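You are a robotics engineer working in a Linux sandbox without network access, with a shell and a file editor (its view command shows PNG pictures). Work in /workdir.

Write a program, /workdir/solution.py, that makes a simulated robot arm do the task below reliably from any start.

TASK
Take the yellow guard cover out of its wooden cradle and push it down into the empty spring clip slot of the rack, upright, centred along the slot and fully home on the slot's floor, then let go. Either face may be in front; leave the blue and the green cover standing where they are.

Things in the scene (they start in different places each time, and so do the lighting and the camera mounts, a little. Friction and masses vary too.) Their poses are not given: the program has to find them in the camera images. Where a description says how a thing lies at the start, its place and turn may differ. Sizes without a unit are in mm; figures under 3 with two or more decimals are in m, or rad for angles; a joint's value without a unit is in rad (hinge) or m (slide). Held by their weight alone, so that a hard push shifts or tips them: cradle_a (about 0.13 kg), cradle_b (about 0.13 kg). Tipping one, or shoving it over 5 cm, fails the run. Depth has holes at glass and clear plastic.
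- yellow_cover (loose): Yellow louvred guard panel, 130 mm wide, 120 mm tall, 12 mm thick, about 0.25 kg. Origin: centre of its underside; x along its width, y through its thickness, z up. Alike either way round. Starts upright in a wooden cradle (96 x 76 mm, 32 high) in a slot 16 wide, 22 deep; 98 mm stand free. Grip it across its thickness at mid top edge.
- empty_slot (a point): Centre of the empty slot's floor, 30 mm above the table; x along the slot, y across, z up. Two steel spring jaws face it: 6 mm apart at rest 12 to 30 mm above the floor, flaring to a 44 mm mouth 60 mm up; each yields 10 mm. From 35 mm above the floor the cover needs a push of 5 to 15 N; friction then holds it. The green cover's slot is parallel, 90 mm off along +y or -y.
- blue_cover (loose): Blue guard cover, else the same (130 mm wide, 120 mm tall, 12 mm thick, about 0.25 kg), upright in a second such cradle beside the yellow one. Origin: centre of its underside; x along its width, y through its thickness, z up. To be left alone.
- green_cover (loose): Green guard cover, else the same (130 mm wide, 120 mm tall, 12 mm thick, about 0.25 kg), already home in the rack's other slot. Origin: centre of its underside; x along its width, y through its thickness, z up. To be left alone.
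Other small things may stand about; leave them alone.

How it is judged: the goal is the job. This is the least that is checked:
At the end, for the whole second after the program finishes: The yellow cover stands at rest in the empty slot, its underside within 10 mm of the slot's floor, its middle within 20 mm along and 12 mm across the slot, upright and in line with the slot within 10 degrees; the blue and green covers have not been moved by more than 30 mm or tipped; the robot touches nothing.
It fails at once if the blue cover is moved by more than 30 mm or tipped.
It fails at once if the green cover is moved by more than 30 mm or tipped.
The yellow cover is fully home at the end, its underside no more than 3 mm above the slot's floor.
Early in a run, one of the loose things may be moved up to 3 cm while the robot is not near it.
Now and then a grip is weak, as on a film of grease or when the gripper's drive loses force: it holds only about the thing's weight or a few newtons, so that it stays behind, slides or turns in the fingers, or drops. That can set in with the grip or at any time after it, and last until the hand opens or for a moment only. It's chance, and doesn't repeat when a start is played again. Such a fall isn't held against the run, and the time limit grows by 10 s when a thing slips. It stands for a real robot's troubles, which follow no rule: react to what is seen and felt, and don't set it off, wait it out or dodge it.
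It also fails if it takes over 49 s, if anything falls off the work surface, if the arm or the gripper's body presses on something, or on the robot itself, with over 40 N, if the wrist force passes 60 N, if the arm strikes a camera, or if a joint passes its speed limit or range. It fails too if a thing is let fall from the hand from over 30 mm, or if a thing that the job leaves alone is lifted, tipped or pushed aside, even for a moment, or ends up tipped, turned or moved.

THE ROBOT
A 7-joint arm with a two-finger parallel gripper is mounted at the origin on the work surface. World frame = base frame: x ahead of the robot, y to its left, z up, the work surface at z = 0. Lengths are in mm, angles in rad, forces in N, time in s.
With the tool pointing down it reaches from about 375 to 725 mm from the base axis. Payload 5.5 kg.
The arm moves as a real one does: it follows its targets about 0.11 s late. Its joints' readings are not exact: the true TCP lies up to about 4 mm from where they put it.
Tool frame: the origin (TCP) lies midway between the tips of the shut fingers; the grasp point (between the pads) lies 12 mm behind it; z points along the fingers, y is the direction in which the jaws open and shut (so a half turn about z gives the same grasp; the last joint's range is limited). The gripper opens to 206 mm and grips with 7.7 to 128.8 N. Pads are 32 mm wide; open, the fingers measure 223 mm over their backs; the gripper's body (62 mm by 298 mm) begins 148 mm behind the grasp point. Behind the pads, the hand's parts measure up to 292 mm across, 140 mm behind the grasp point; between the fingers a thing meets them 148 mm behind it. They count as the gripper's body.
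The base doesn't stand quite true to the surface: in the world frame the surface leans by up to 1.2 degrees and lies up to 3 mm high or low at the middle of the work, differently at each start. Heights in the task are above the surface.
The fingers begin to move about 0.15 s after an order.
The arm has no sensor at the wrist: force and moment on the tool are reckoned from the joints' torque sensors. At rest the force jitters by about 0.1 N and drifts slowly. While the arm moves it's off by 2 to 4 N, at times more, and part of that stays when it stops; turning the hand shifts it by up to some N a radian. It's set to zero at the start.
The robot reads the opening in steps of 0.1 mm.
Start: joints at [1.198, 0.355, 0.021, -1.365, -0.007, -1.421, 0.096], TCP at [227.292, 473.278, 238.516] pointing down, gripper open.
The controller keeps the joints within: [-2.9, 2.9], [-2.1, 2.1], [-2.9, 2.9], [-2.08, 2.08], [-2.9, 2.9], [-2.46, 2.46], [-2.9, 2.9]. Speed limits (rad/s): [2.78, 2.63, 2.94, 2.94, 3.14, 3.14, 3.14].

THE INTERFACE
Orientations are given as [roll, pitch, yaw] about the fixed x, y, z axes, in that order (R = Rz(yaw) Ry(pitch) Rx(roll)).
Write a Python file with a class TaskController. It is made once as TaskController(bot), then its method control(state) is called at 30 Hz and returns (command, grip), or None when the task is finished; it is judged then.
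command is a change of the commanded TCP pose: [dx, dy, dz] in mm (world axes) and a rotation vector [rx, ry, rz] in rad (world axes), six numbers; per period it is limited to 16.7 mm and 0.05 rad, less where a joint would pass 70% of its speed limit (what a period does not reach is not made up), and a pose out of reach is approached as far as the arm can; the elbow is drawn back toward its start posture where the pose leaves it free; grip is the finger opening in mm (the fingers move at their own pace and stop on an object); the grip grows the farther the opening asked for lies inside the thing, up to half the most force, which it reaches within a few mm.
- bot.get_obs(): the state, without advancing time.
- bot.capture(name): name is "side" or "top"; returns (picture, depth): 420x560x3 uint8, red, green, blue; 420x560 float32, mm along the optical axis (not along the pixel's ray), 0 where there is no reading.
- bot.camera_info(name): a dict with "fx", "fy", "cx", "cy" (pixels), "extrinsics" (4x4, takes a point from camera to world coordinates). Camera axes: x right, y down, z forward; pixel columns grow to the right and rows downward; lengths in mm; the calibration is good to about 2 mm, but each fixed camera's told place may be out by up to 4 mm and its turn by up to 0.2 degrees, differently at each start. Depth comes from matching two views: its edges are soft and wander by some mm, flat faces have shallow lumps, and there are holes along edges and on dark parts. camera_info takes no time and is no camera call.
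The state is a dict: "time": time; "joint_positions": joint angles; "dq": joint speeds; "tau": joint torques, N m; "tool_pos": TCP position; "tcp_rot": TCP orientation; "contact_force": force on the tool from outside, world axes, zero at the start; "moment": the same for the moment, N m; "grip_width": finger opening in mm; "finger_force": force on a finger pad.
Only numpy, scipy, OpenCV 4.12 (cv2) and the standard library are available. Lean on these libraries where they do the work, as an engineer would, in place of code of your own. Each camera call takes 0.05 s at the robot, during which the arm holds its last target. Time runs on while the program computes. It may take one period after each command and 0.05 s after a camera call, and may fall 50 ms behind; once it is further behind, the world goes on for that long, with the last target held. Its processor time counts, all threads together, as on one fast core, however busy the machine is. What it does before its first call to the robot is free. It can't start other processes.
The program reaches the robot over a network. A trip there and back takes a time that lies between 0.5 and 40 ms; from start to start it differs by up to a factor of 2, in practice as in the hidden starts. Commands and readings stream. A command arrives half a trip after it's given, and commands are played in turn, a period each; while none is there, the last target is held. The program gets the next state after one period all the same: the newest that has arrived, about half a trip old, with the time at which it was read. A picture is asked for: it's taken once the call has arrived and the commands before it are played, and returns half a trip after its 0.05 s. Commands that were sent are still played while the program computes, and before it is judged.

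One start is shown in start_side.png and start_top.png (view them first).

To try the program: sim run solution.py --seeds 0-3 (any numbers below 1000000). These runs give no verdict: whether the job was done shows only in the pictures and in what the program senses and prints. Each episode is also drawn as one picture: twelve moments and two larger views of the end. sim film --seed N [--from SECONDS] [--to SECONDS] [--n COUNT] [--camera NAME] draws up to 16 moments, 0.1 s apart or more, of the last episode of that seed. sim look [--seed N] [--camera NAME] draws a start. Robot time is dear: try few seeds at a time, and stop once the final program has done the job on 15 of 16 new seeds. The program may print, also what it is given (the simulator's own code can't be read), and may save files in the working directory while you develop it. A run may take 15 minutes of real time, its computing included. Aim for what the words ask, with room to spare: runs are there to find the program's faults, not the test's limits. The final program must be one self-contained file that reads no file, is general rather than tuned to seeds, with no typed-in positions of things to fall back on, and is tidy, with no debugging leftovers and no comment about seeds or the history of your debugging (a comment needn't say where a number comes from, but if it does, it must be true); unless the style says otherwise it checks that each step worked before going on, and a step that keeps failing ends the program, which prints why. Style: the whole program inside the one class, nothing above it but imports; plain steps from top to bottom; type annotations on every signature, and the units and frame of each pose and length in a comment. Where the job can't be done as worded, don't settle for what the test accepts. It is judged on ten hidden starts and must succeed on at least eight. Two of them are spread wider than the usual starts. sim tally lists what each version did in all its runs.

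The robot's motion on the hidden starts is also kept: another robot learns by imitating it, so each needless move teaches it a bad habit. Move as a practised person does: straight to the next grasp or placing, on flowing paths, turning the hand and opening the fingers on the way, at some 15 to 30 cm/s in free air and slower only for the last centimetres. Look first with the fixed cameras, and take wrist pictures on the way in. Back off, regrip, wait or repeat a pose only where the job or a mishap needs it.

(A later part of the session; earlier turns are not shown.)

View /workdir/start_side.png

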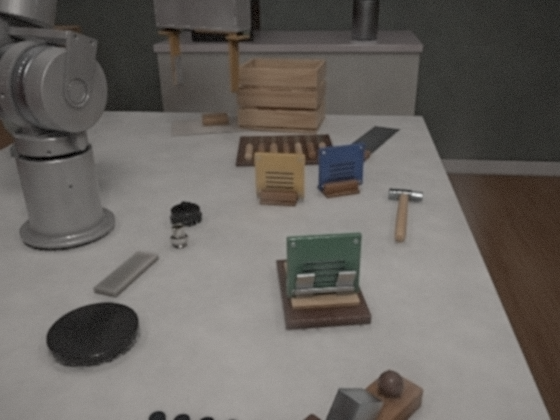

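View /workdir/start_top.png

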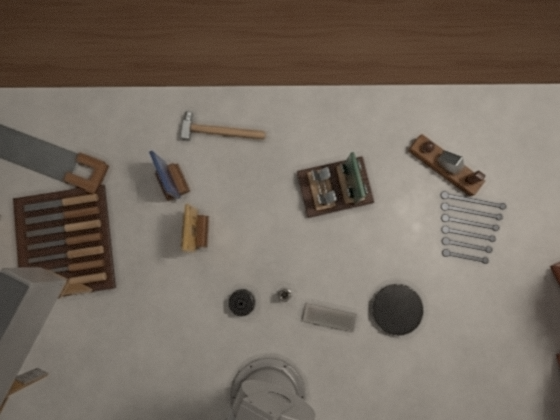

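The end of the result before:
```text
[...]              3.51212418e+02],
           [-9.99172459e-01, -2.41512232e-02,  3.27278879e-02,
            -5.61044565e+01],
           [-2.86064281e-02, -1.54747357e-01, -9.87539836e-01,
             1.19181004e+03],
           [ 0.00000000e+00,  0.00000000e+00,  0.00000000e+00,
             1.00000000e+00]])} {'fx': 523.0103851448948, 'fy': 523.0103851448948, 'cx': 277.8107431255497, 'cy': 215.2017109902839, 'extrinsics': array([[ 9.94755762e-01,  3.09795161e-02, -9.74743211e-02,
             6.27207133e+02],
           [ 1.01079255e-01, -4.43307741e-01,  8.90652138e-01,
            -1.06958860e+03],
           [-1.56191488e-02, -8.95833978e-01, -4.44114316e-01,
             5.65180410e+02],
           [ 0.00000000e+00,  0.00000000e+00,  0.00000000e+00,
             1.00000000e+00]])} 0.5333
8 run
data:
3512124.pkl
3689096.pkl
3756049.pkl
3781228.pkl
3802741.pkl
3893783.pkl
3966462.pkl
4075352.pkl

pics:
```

```bash
cd /workdir; i=0; for f in 3756049 3966462 3689096 3781228 4075352 3802741 3893783 3512124; do mv data/$f.pkl data/s$i.pkl; i=$((i+1)); done
cat > v.py <<'E'
import pickle,numpy as np,cv2
D=[pickle.load(open(f'data/s{i}.pkl','rb')) for i in range(8)]
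for n,sl in (('top',np.s_[100:310,110:440]),('side',np.s_[110:380,170:450])):
    ims=[cv2.resize(d[n][0][0][sl][...,::-1],None,fx=2 if n=='top' else 1.6,fy=2 if n=='top' else 1.6,interpolation=cv2.INTER_CUBIC) for d in D]
    k=2 if n=='top' else 4
    cv2.imwrite(f'{n}.png',np.vstack([np.hstack(ims[i:i+k]) for i in range(0,8,k)]))
E
python3 v.py
```

View /workdir/top.png

View /workdir/side.png

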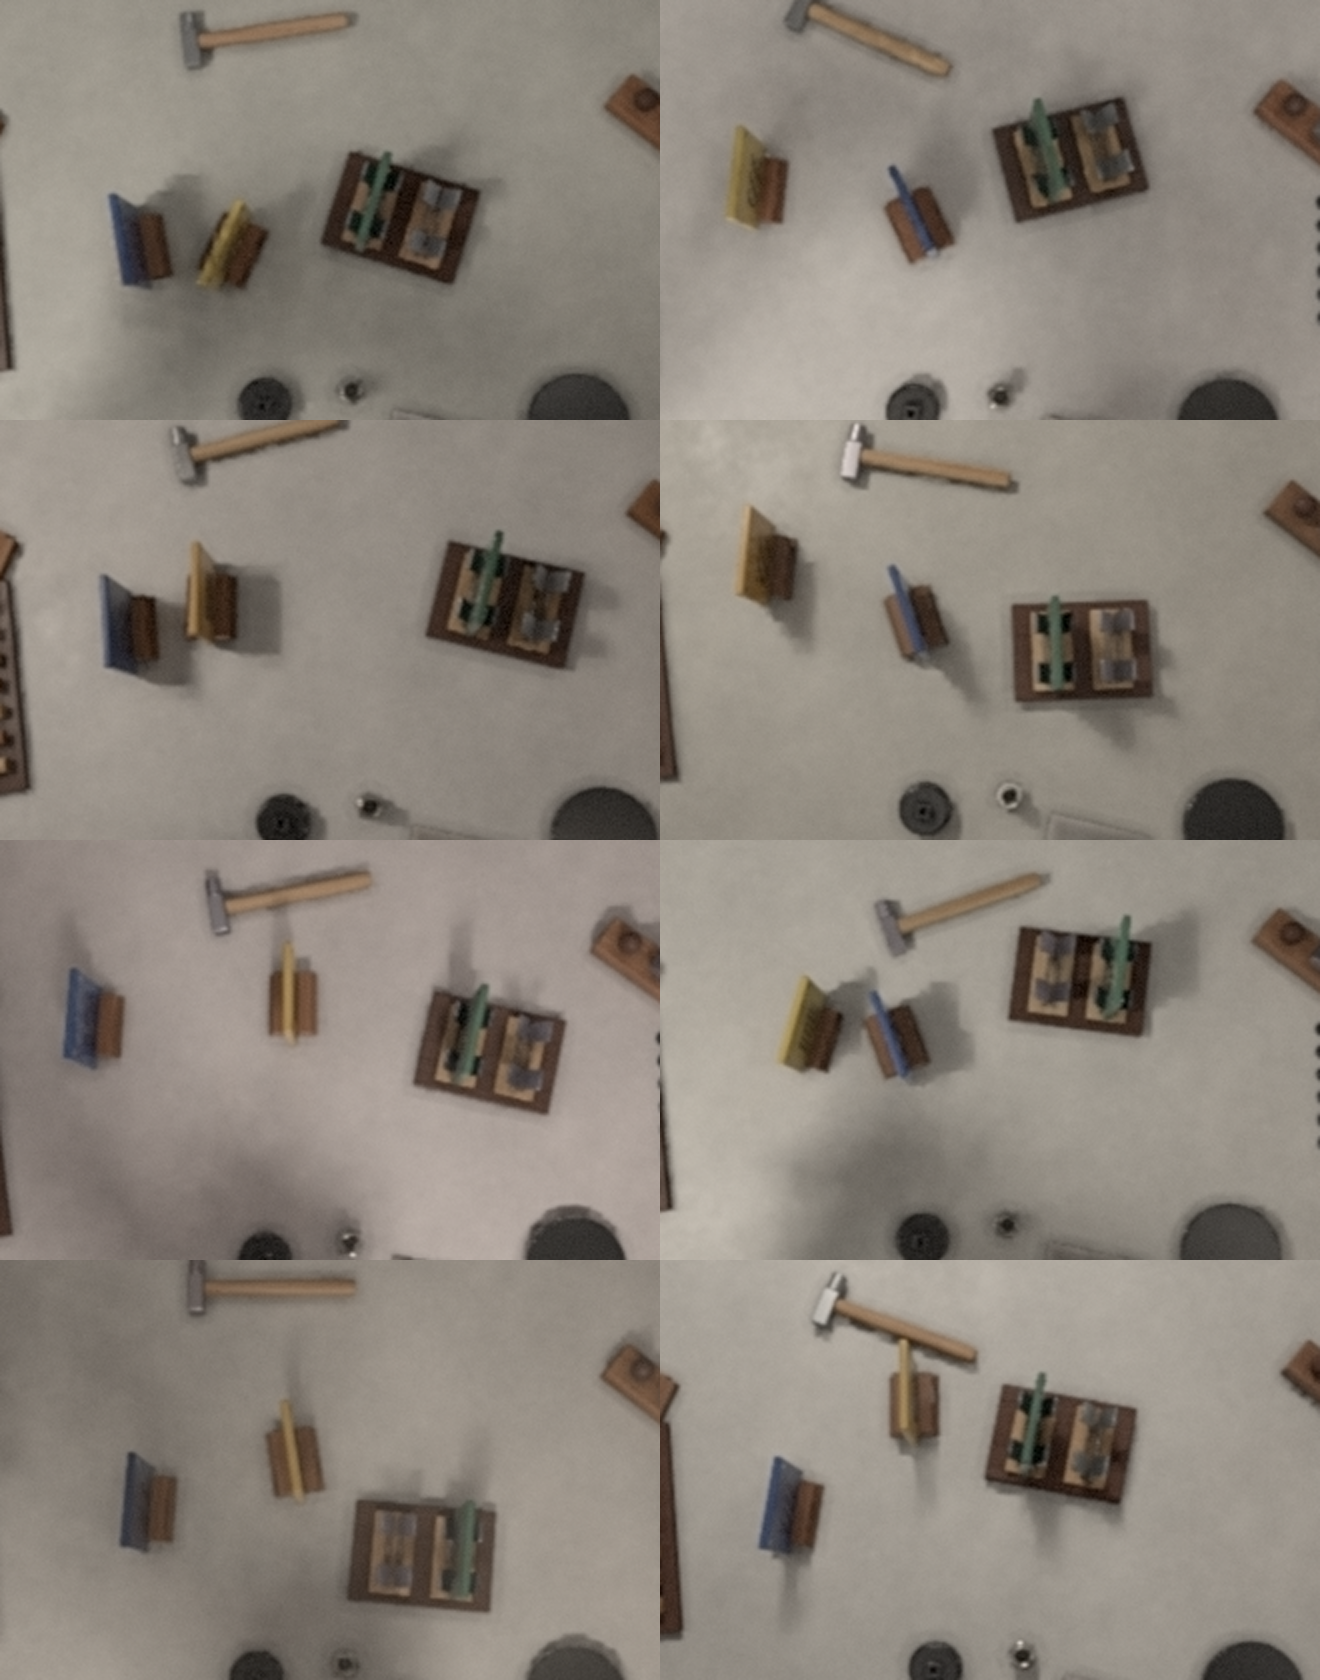

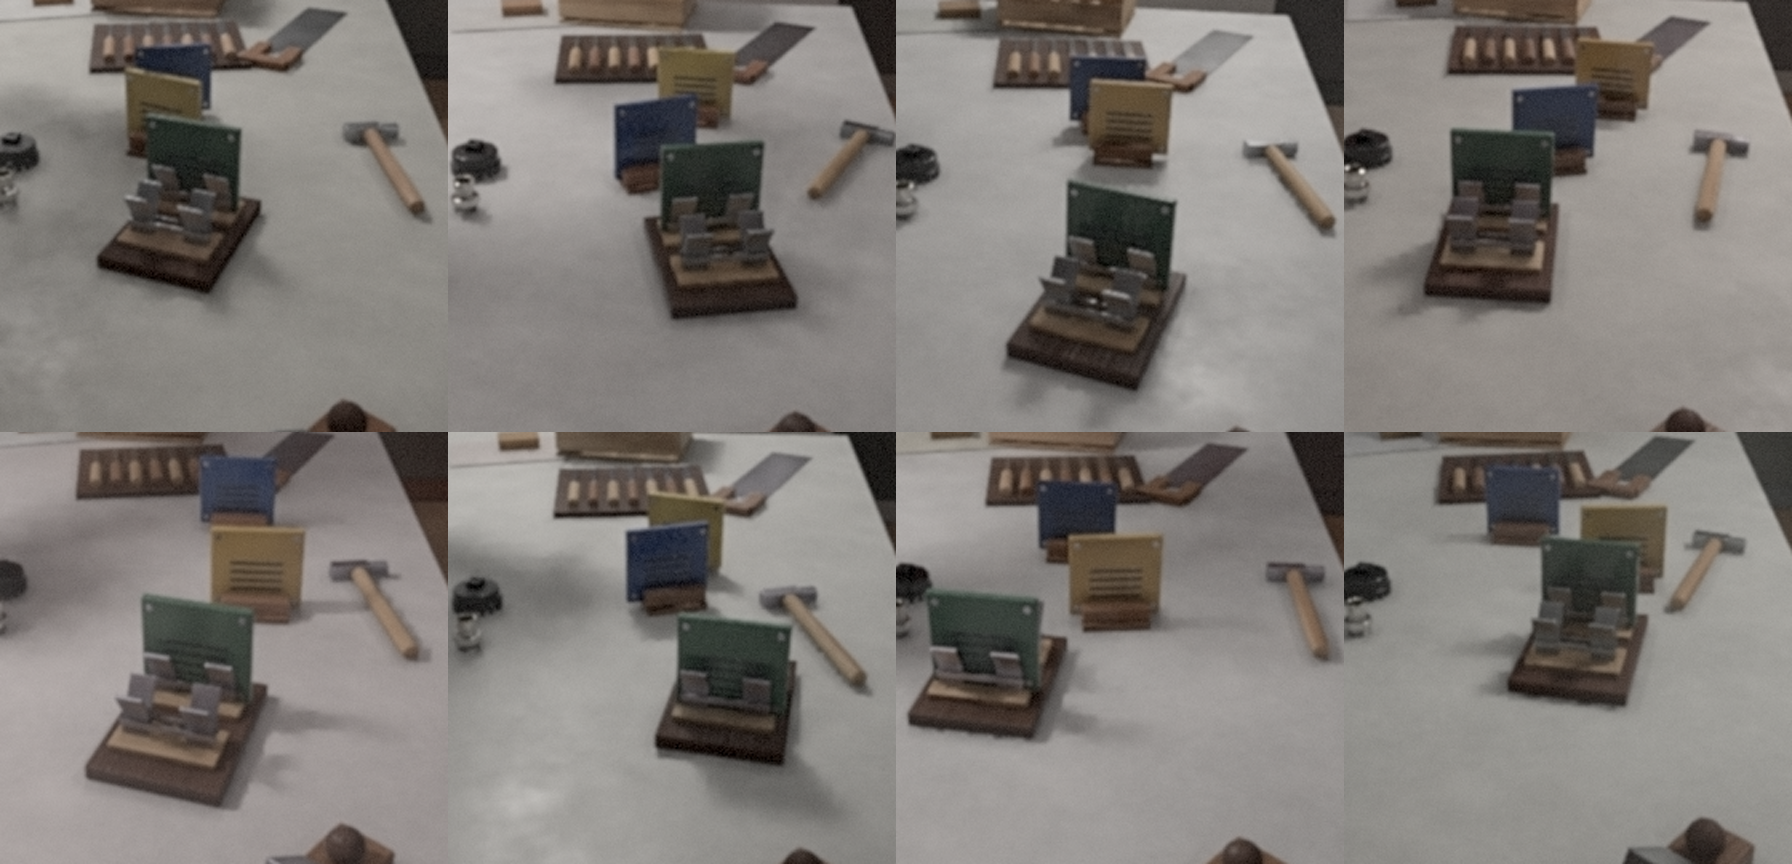

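```bash
cd /workdir; cat > v2.py <<'E'
import pickle,numpy as np,cv2
D=[pickle.load(open(f'data/s{i}.pkl','rb')) for i in range(8)]
def cloud(dep,I):
    v,u=np.indices(dep.shape); P=np.stack([(u-I['cx'])/I['fx']*dep,(v-I['cy'])/I['fy']*dep,dep],-1)
    E=I['extrinsics']; return P@E[:3,:3].T+E[:3,3]
if __name__=='__main__':
  rows=[]
  for d in (D[0],D[1],D[4],D[7]):
    r=[]
    for n,sl,k in (('top',np.s_[120:280,130:380],0),('top',np.s_[120:280,130:380],1),('side',np.s_[120:280,200:400],0)):
        dep=d[n][k][1];P=cloud(dep,d[n+'_info'])
        im=cv2.applyColorMap(np.clip((P[...,2]+20)*1.3,0,255).astype('u1'),cv2.COLORMAP_TURBO); im[dep==0]=0
        r.append(cv2.resize(im[sl],None,fx=2.5,fy=2.5,interpolation=0))
    rows.append(np.hstack(r))
  cv2.imwrite('a.png',np.vstack(rows))
  rows=[]
  for d in (D[0],D[1],D[4],D[7]):
    r=[]
    for n in ('top','side'):
        im=np.zeros((400,850,3),'u1')
        for c,dep in d[n][:1]:
            P=cloud(dep,d[n+'_info']); m=(dep>0)&(P[...,2]>45)&(P[...,2]<170)&(P[...,0]>360)&(P[...,0]<750)&(abs(P[...,1])<420)
            p=P[m]; im[(755-p[:,0]).astype(int),(425-p[:,1]).astype(int)]=np.clip(c[m][:,::-1]*2.,0,255)
        r.append(cv2.dilate(im,np.ones((2,2))))
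    rows.append(np.hstack(r))
  cv2.imwrite('b.png',np.vstack(rows))
E
python3 v2.py
```

View /workdir/a.png

View /workdir/b.png

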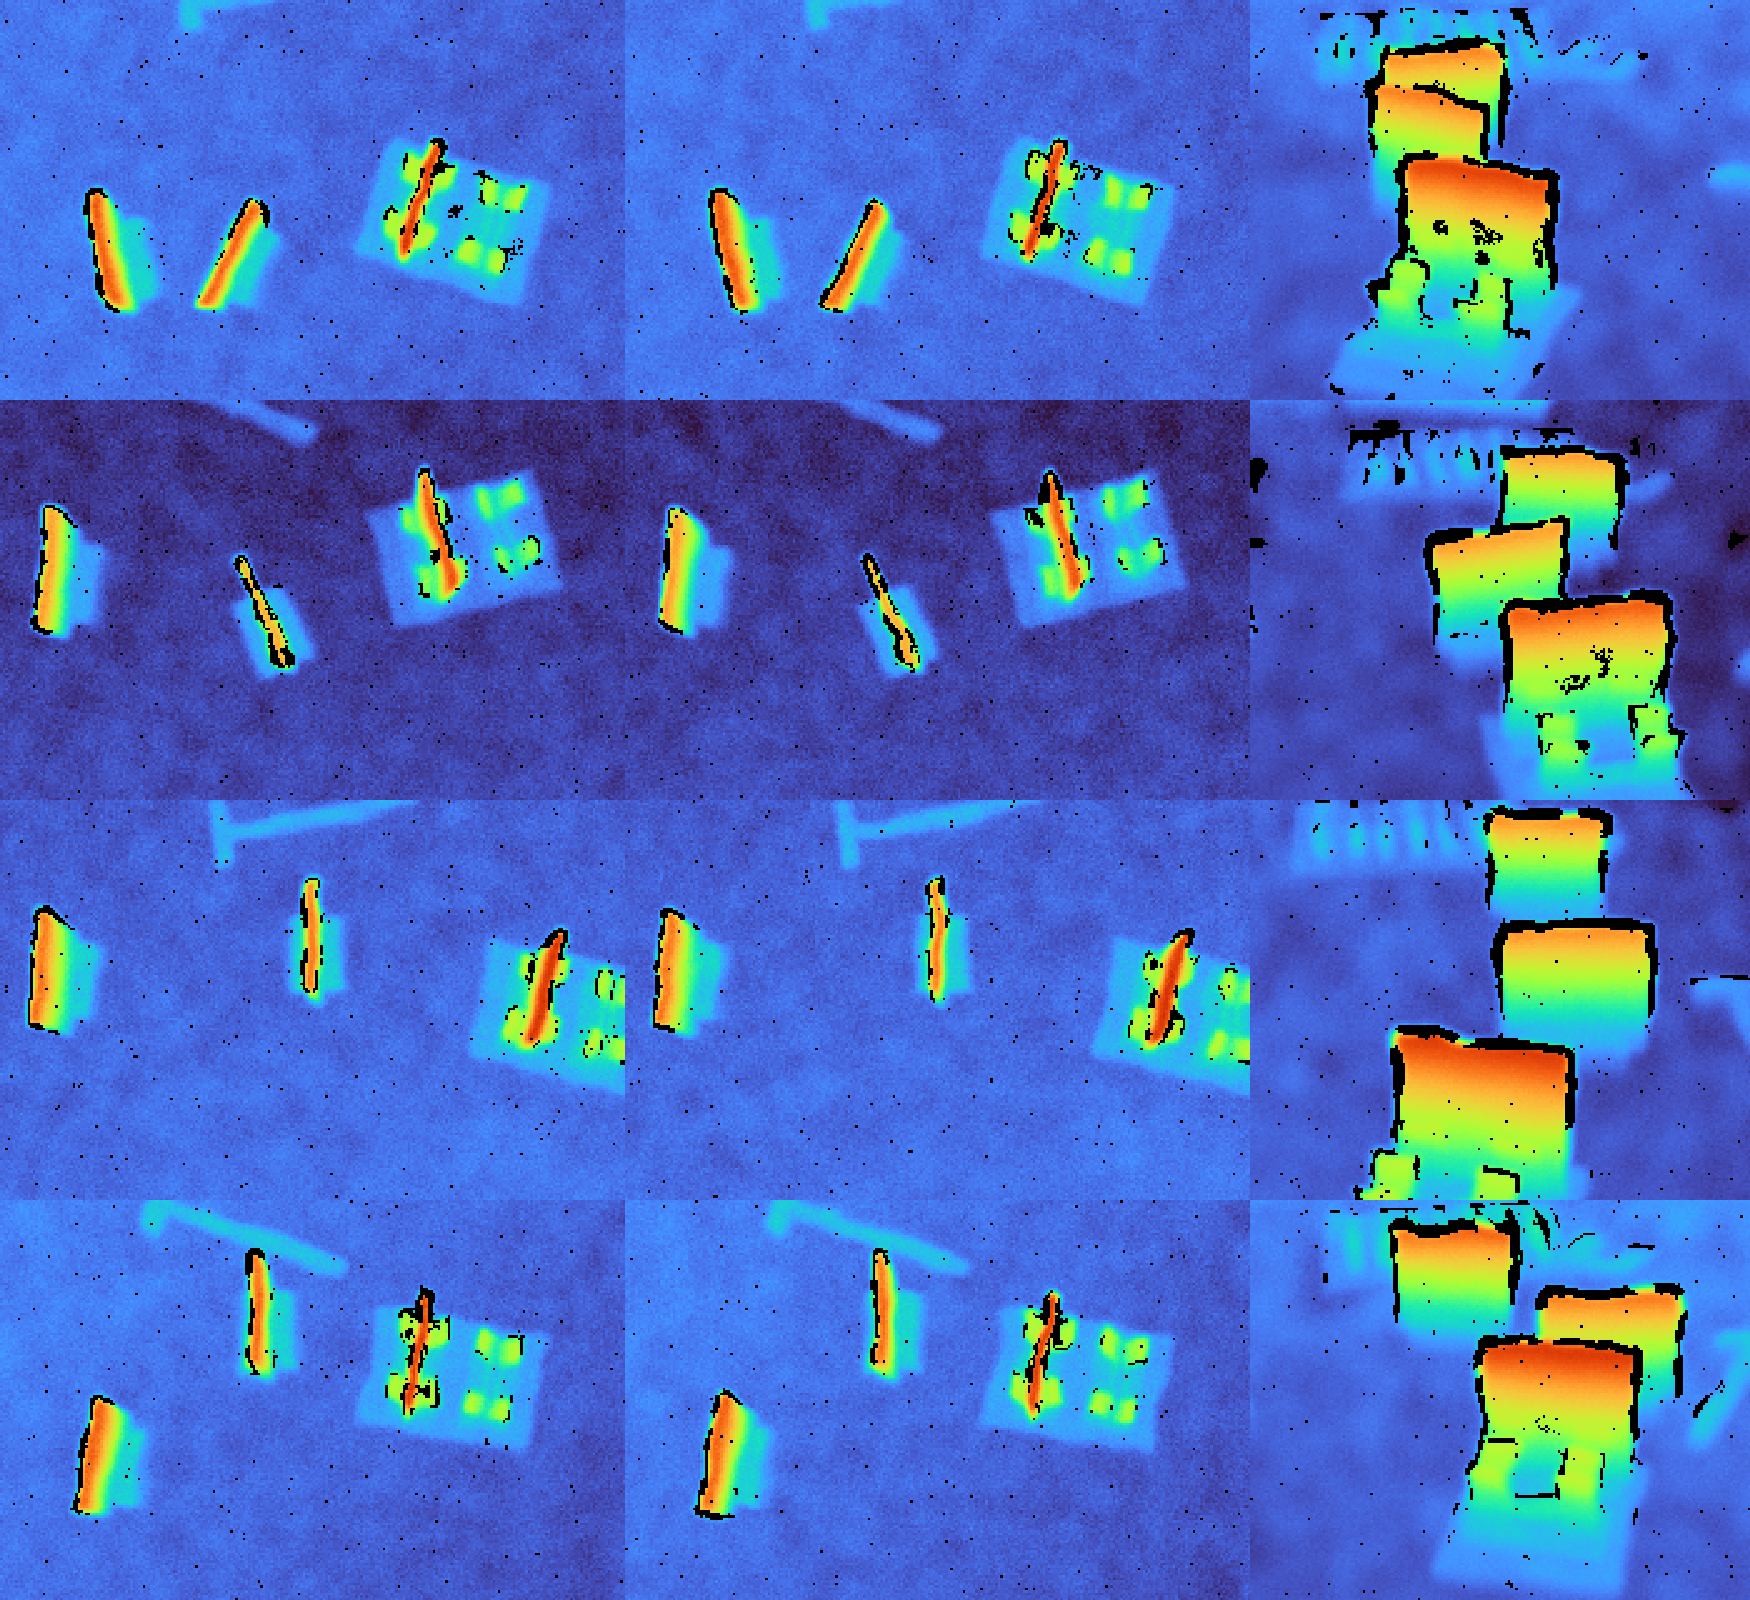

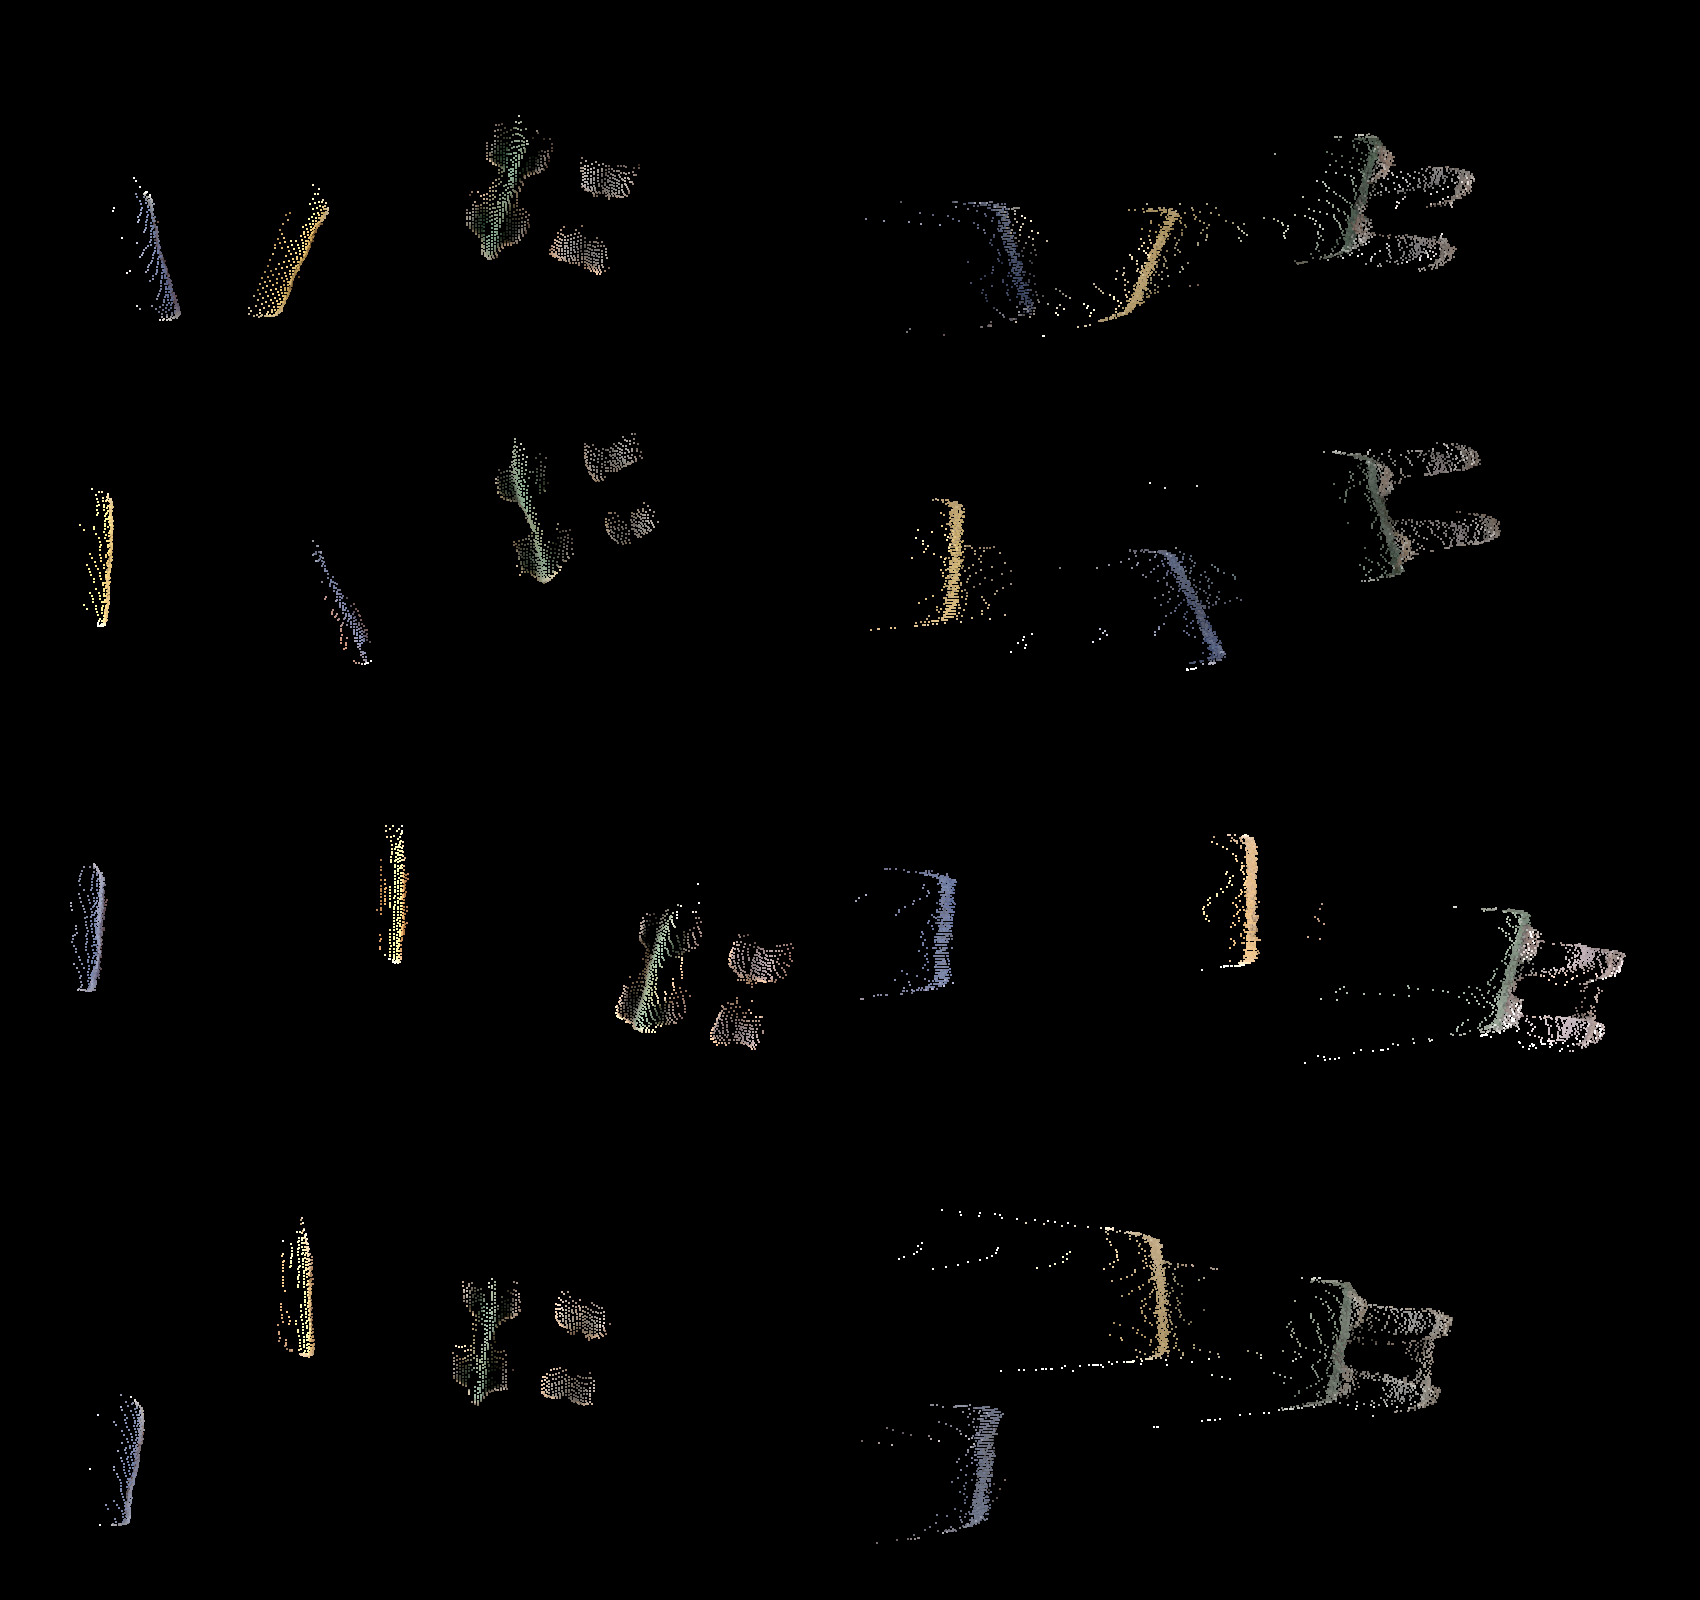

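```bash
cd /workdir; cat > v3.py <<'E'
from v2 import *
rows=[]
for i,d in enumerate(D):
    r=[]
    for n,sl in (('side',np.s_[20:300,150:430]),('top',np.s_[80:360,0:420])):
        c,dep=d[n][0];P=cloud(dep,d[n+'_info'])
        m=(dep>0)&(abs(P[...,2])<25)&(P[...,0]>250)&(P[...,0]<780)&(abs(P[...,1])<500)
        p=P[m];k=np.ones(len(p),bool);A=np.c_[p[:,0]-550,p[:,1],np.ones(len(p))]
        for t in (10,5,4,3):
            co=np.linalg.lstsq(A[k],p[k,2],rcond=None)[0];k=abs(A@co-p[:,2])<t
        w=np.median(c[m][k],0)
        print(i,n,np.degrees(co[:2]).round(2),co[2].round(1),w, (A@co-p[:,2])[k].std().round(2))
        f=cv2.GaussianBlur((c/w*.6).astype('f4'),(0,0),0.8); hsv=cv2.cvtColor(f,cv2.COLOR_RGB2HSV)
        hi=(dep>0)&(P[...,2]>95)&(P[...,2]<150)&(P[...,0]>380)&(P[...,0]<780)&(abs(P[...,1])<450)&(hsv[...,1]>.2)
        if n=='side':
          for nm,a,b in (('y',20,75),('g',90,180),('b',190,260)):
            q=hsv[hi&(hsv[...,0]>a)&(hsv[...,0]<b)]; print('   ',nm,np.percentile(q[:,0],[5,50,95]).round(0),np.percentile(q[:,1],[5,50,95]).round(2),np.median(q[:,2]).round(2))
        h=hsv.copy();h[...,2]=1;h[...,0]=np.where(h[...,0]<70,h[...,0]*2,h[...,0]+40)%360;h[...,1]=np.clip(h[...,1]*1.5,0,1)
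        r.append((cv2.cvtColor(h,cv2.COLOR_HSV2BGR)*255).astype('u1')[sl])
    rows.append(np.hstack(r))
cv2.imwrite('a.png',cv2.resize(np.vstack([np.hstack(rows[i:i+2]) for i in range(0,8,2)]),None,fx=1.3,fy=1.3))
E
python3 v3.py
```

View /workdir/a.png

```text
0 side [-0.16  0.66] 0.1 [136. 133. 128.] 1.49
    y [40. 41. 42.] [0.25 0.38 0.41] 0.39
    g [142. 145. 151.] [0.2  0.21 0.22] 0.19
    b [222. 223. 228.] [0.25 0.36 0.44] 0.23
0 top [-0.16  0.6 ] 4.7 [136. 131. 122.] 1.61
1 side [-1.03 -0.06] -6.7 [135. 131. 129.] 1.49
    y [42. 44. 45.] [0.33 0.42 0.44] 0.45
    g [138. 140. 141.] [0.2  0.2  0.21] 0.18
    b [222. 223. 226.] [0.22 0.34 0.4 ] 0.27
1 top [-0.98  0.11] -8.1 [148. 142. 134.] 1.61
2 side [0.3  0.81] -1.7 [149. 146. 144.] 1.49
    y [34. 36. 36.] [0.26 0.41 0.43] 0.39
    g [140. 143. 146.] [0.2  0.21 0.23] 0.16
    b [223. 225. 230.] [0.23 0.3  0.35] 0.2
2 top [0.2  0.86] -1.0 [145. 138. 130.] 1.61
3 side [1.14 0.24] -4.9 [145. 140. 135.] 1.5
    y [31. 34. 35.] [0.28 0.42 0.48] 0.4
    g [146. 146. 146.] [0.2 0.2 0.2] 0.14
    b [223. 224. 228.] [0.23 0.3  0.32] 0.28
3 top [1.04 0.14] -2.3 [149. 143. 132.] 1.61
4 side [-0.82 -0.14] -0.6 [160. 153. 152.] 1.47
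    y [36. 38. 39.] [0.28 0.39 0.42] 0.43
Traceback (most recent call last):
  File "/workdir/v3.py", line 17, in <module>
    q=hsv[hi&(hsv[...,0]>a)&(hsv[...,0]<b)]; print('   ',nm,np.percentile(q[:,0],[5,50,95]).round(0),np.percentile(q[:,1],[5,50,95]).round(2),np.median(q[:,2]).round(2))
                                                            ~~~~~~~~~~~~~^^^^^^^^^^^^^^^^^^
IndexError: index -1 is out of bounds for axis 0 with size 0
```

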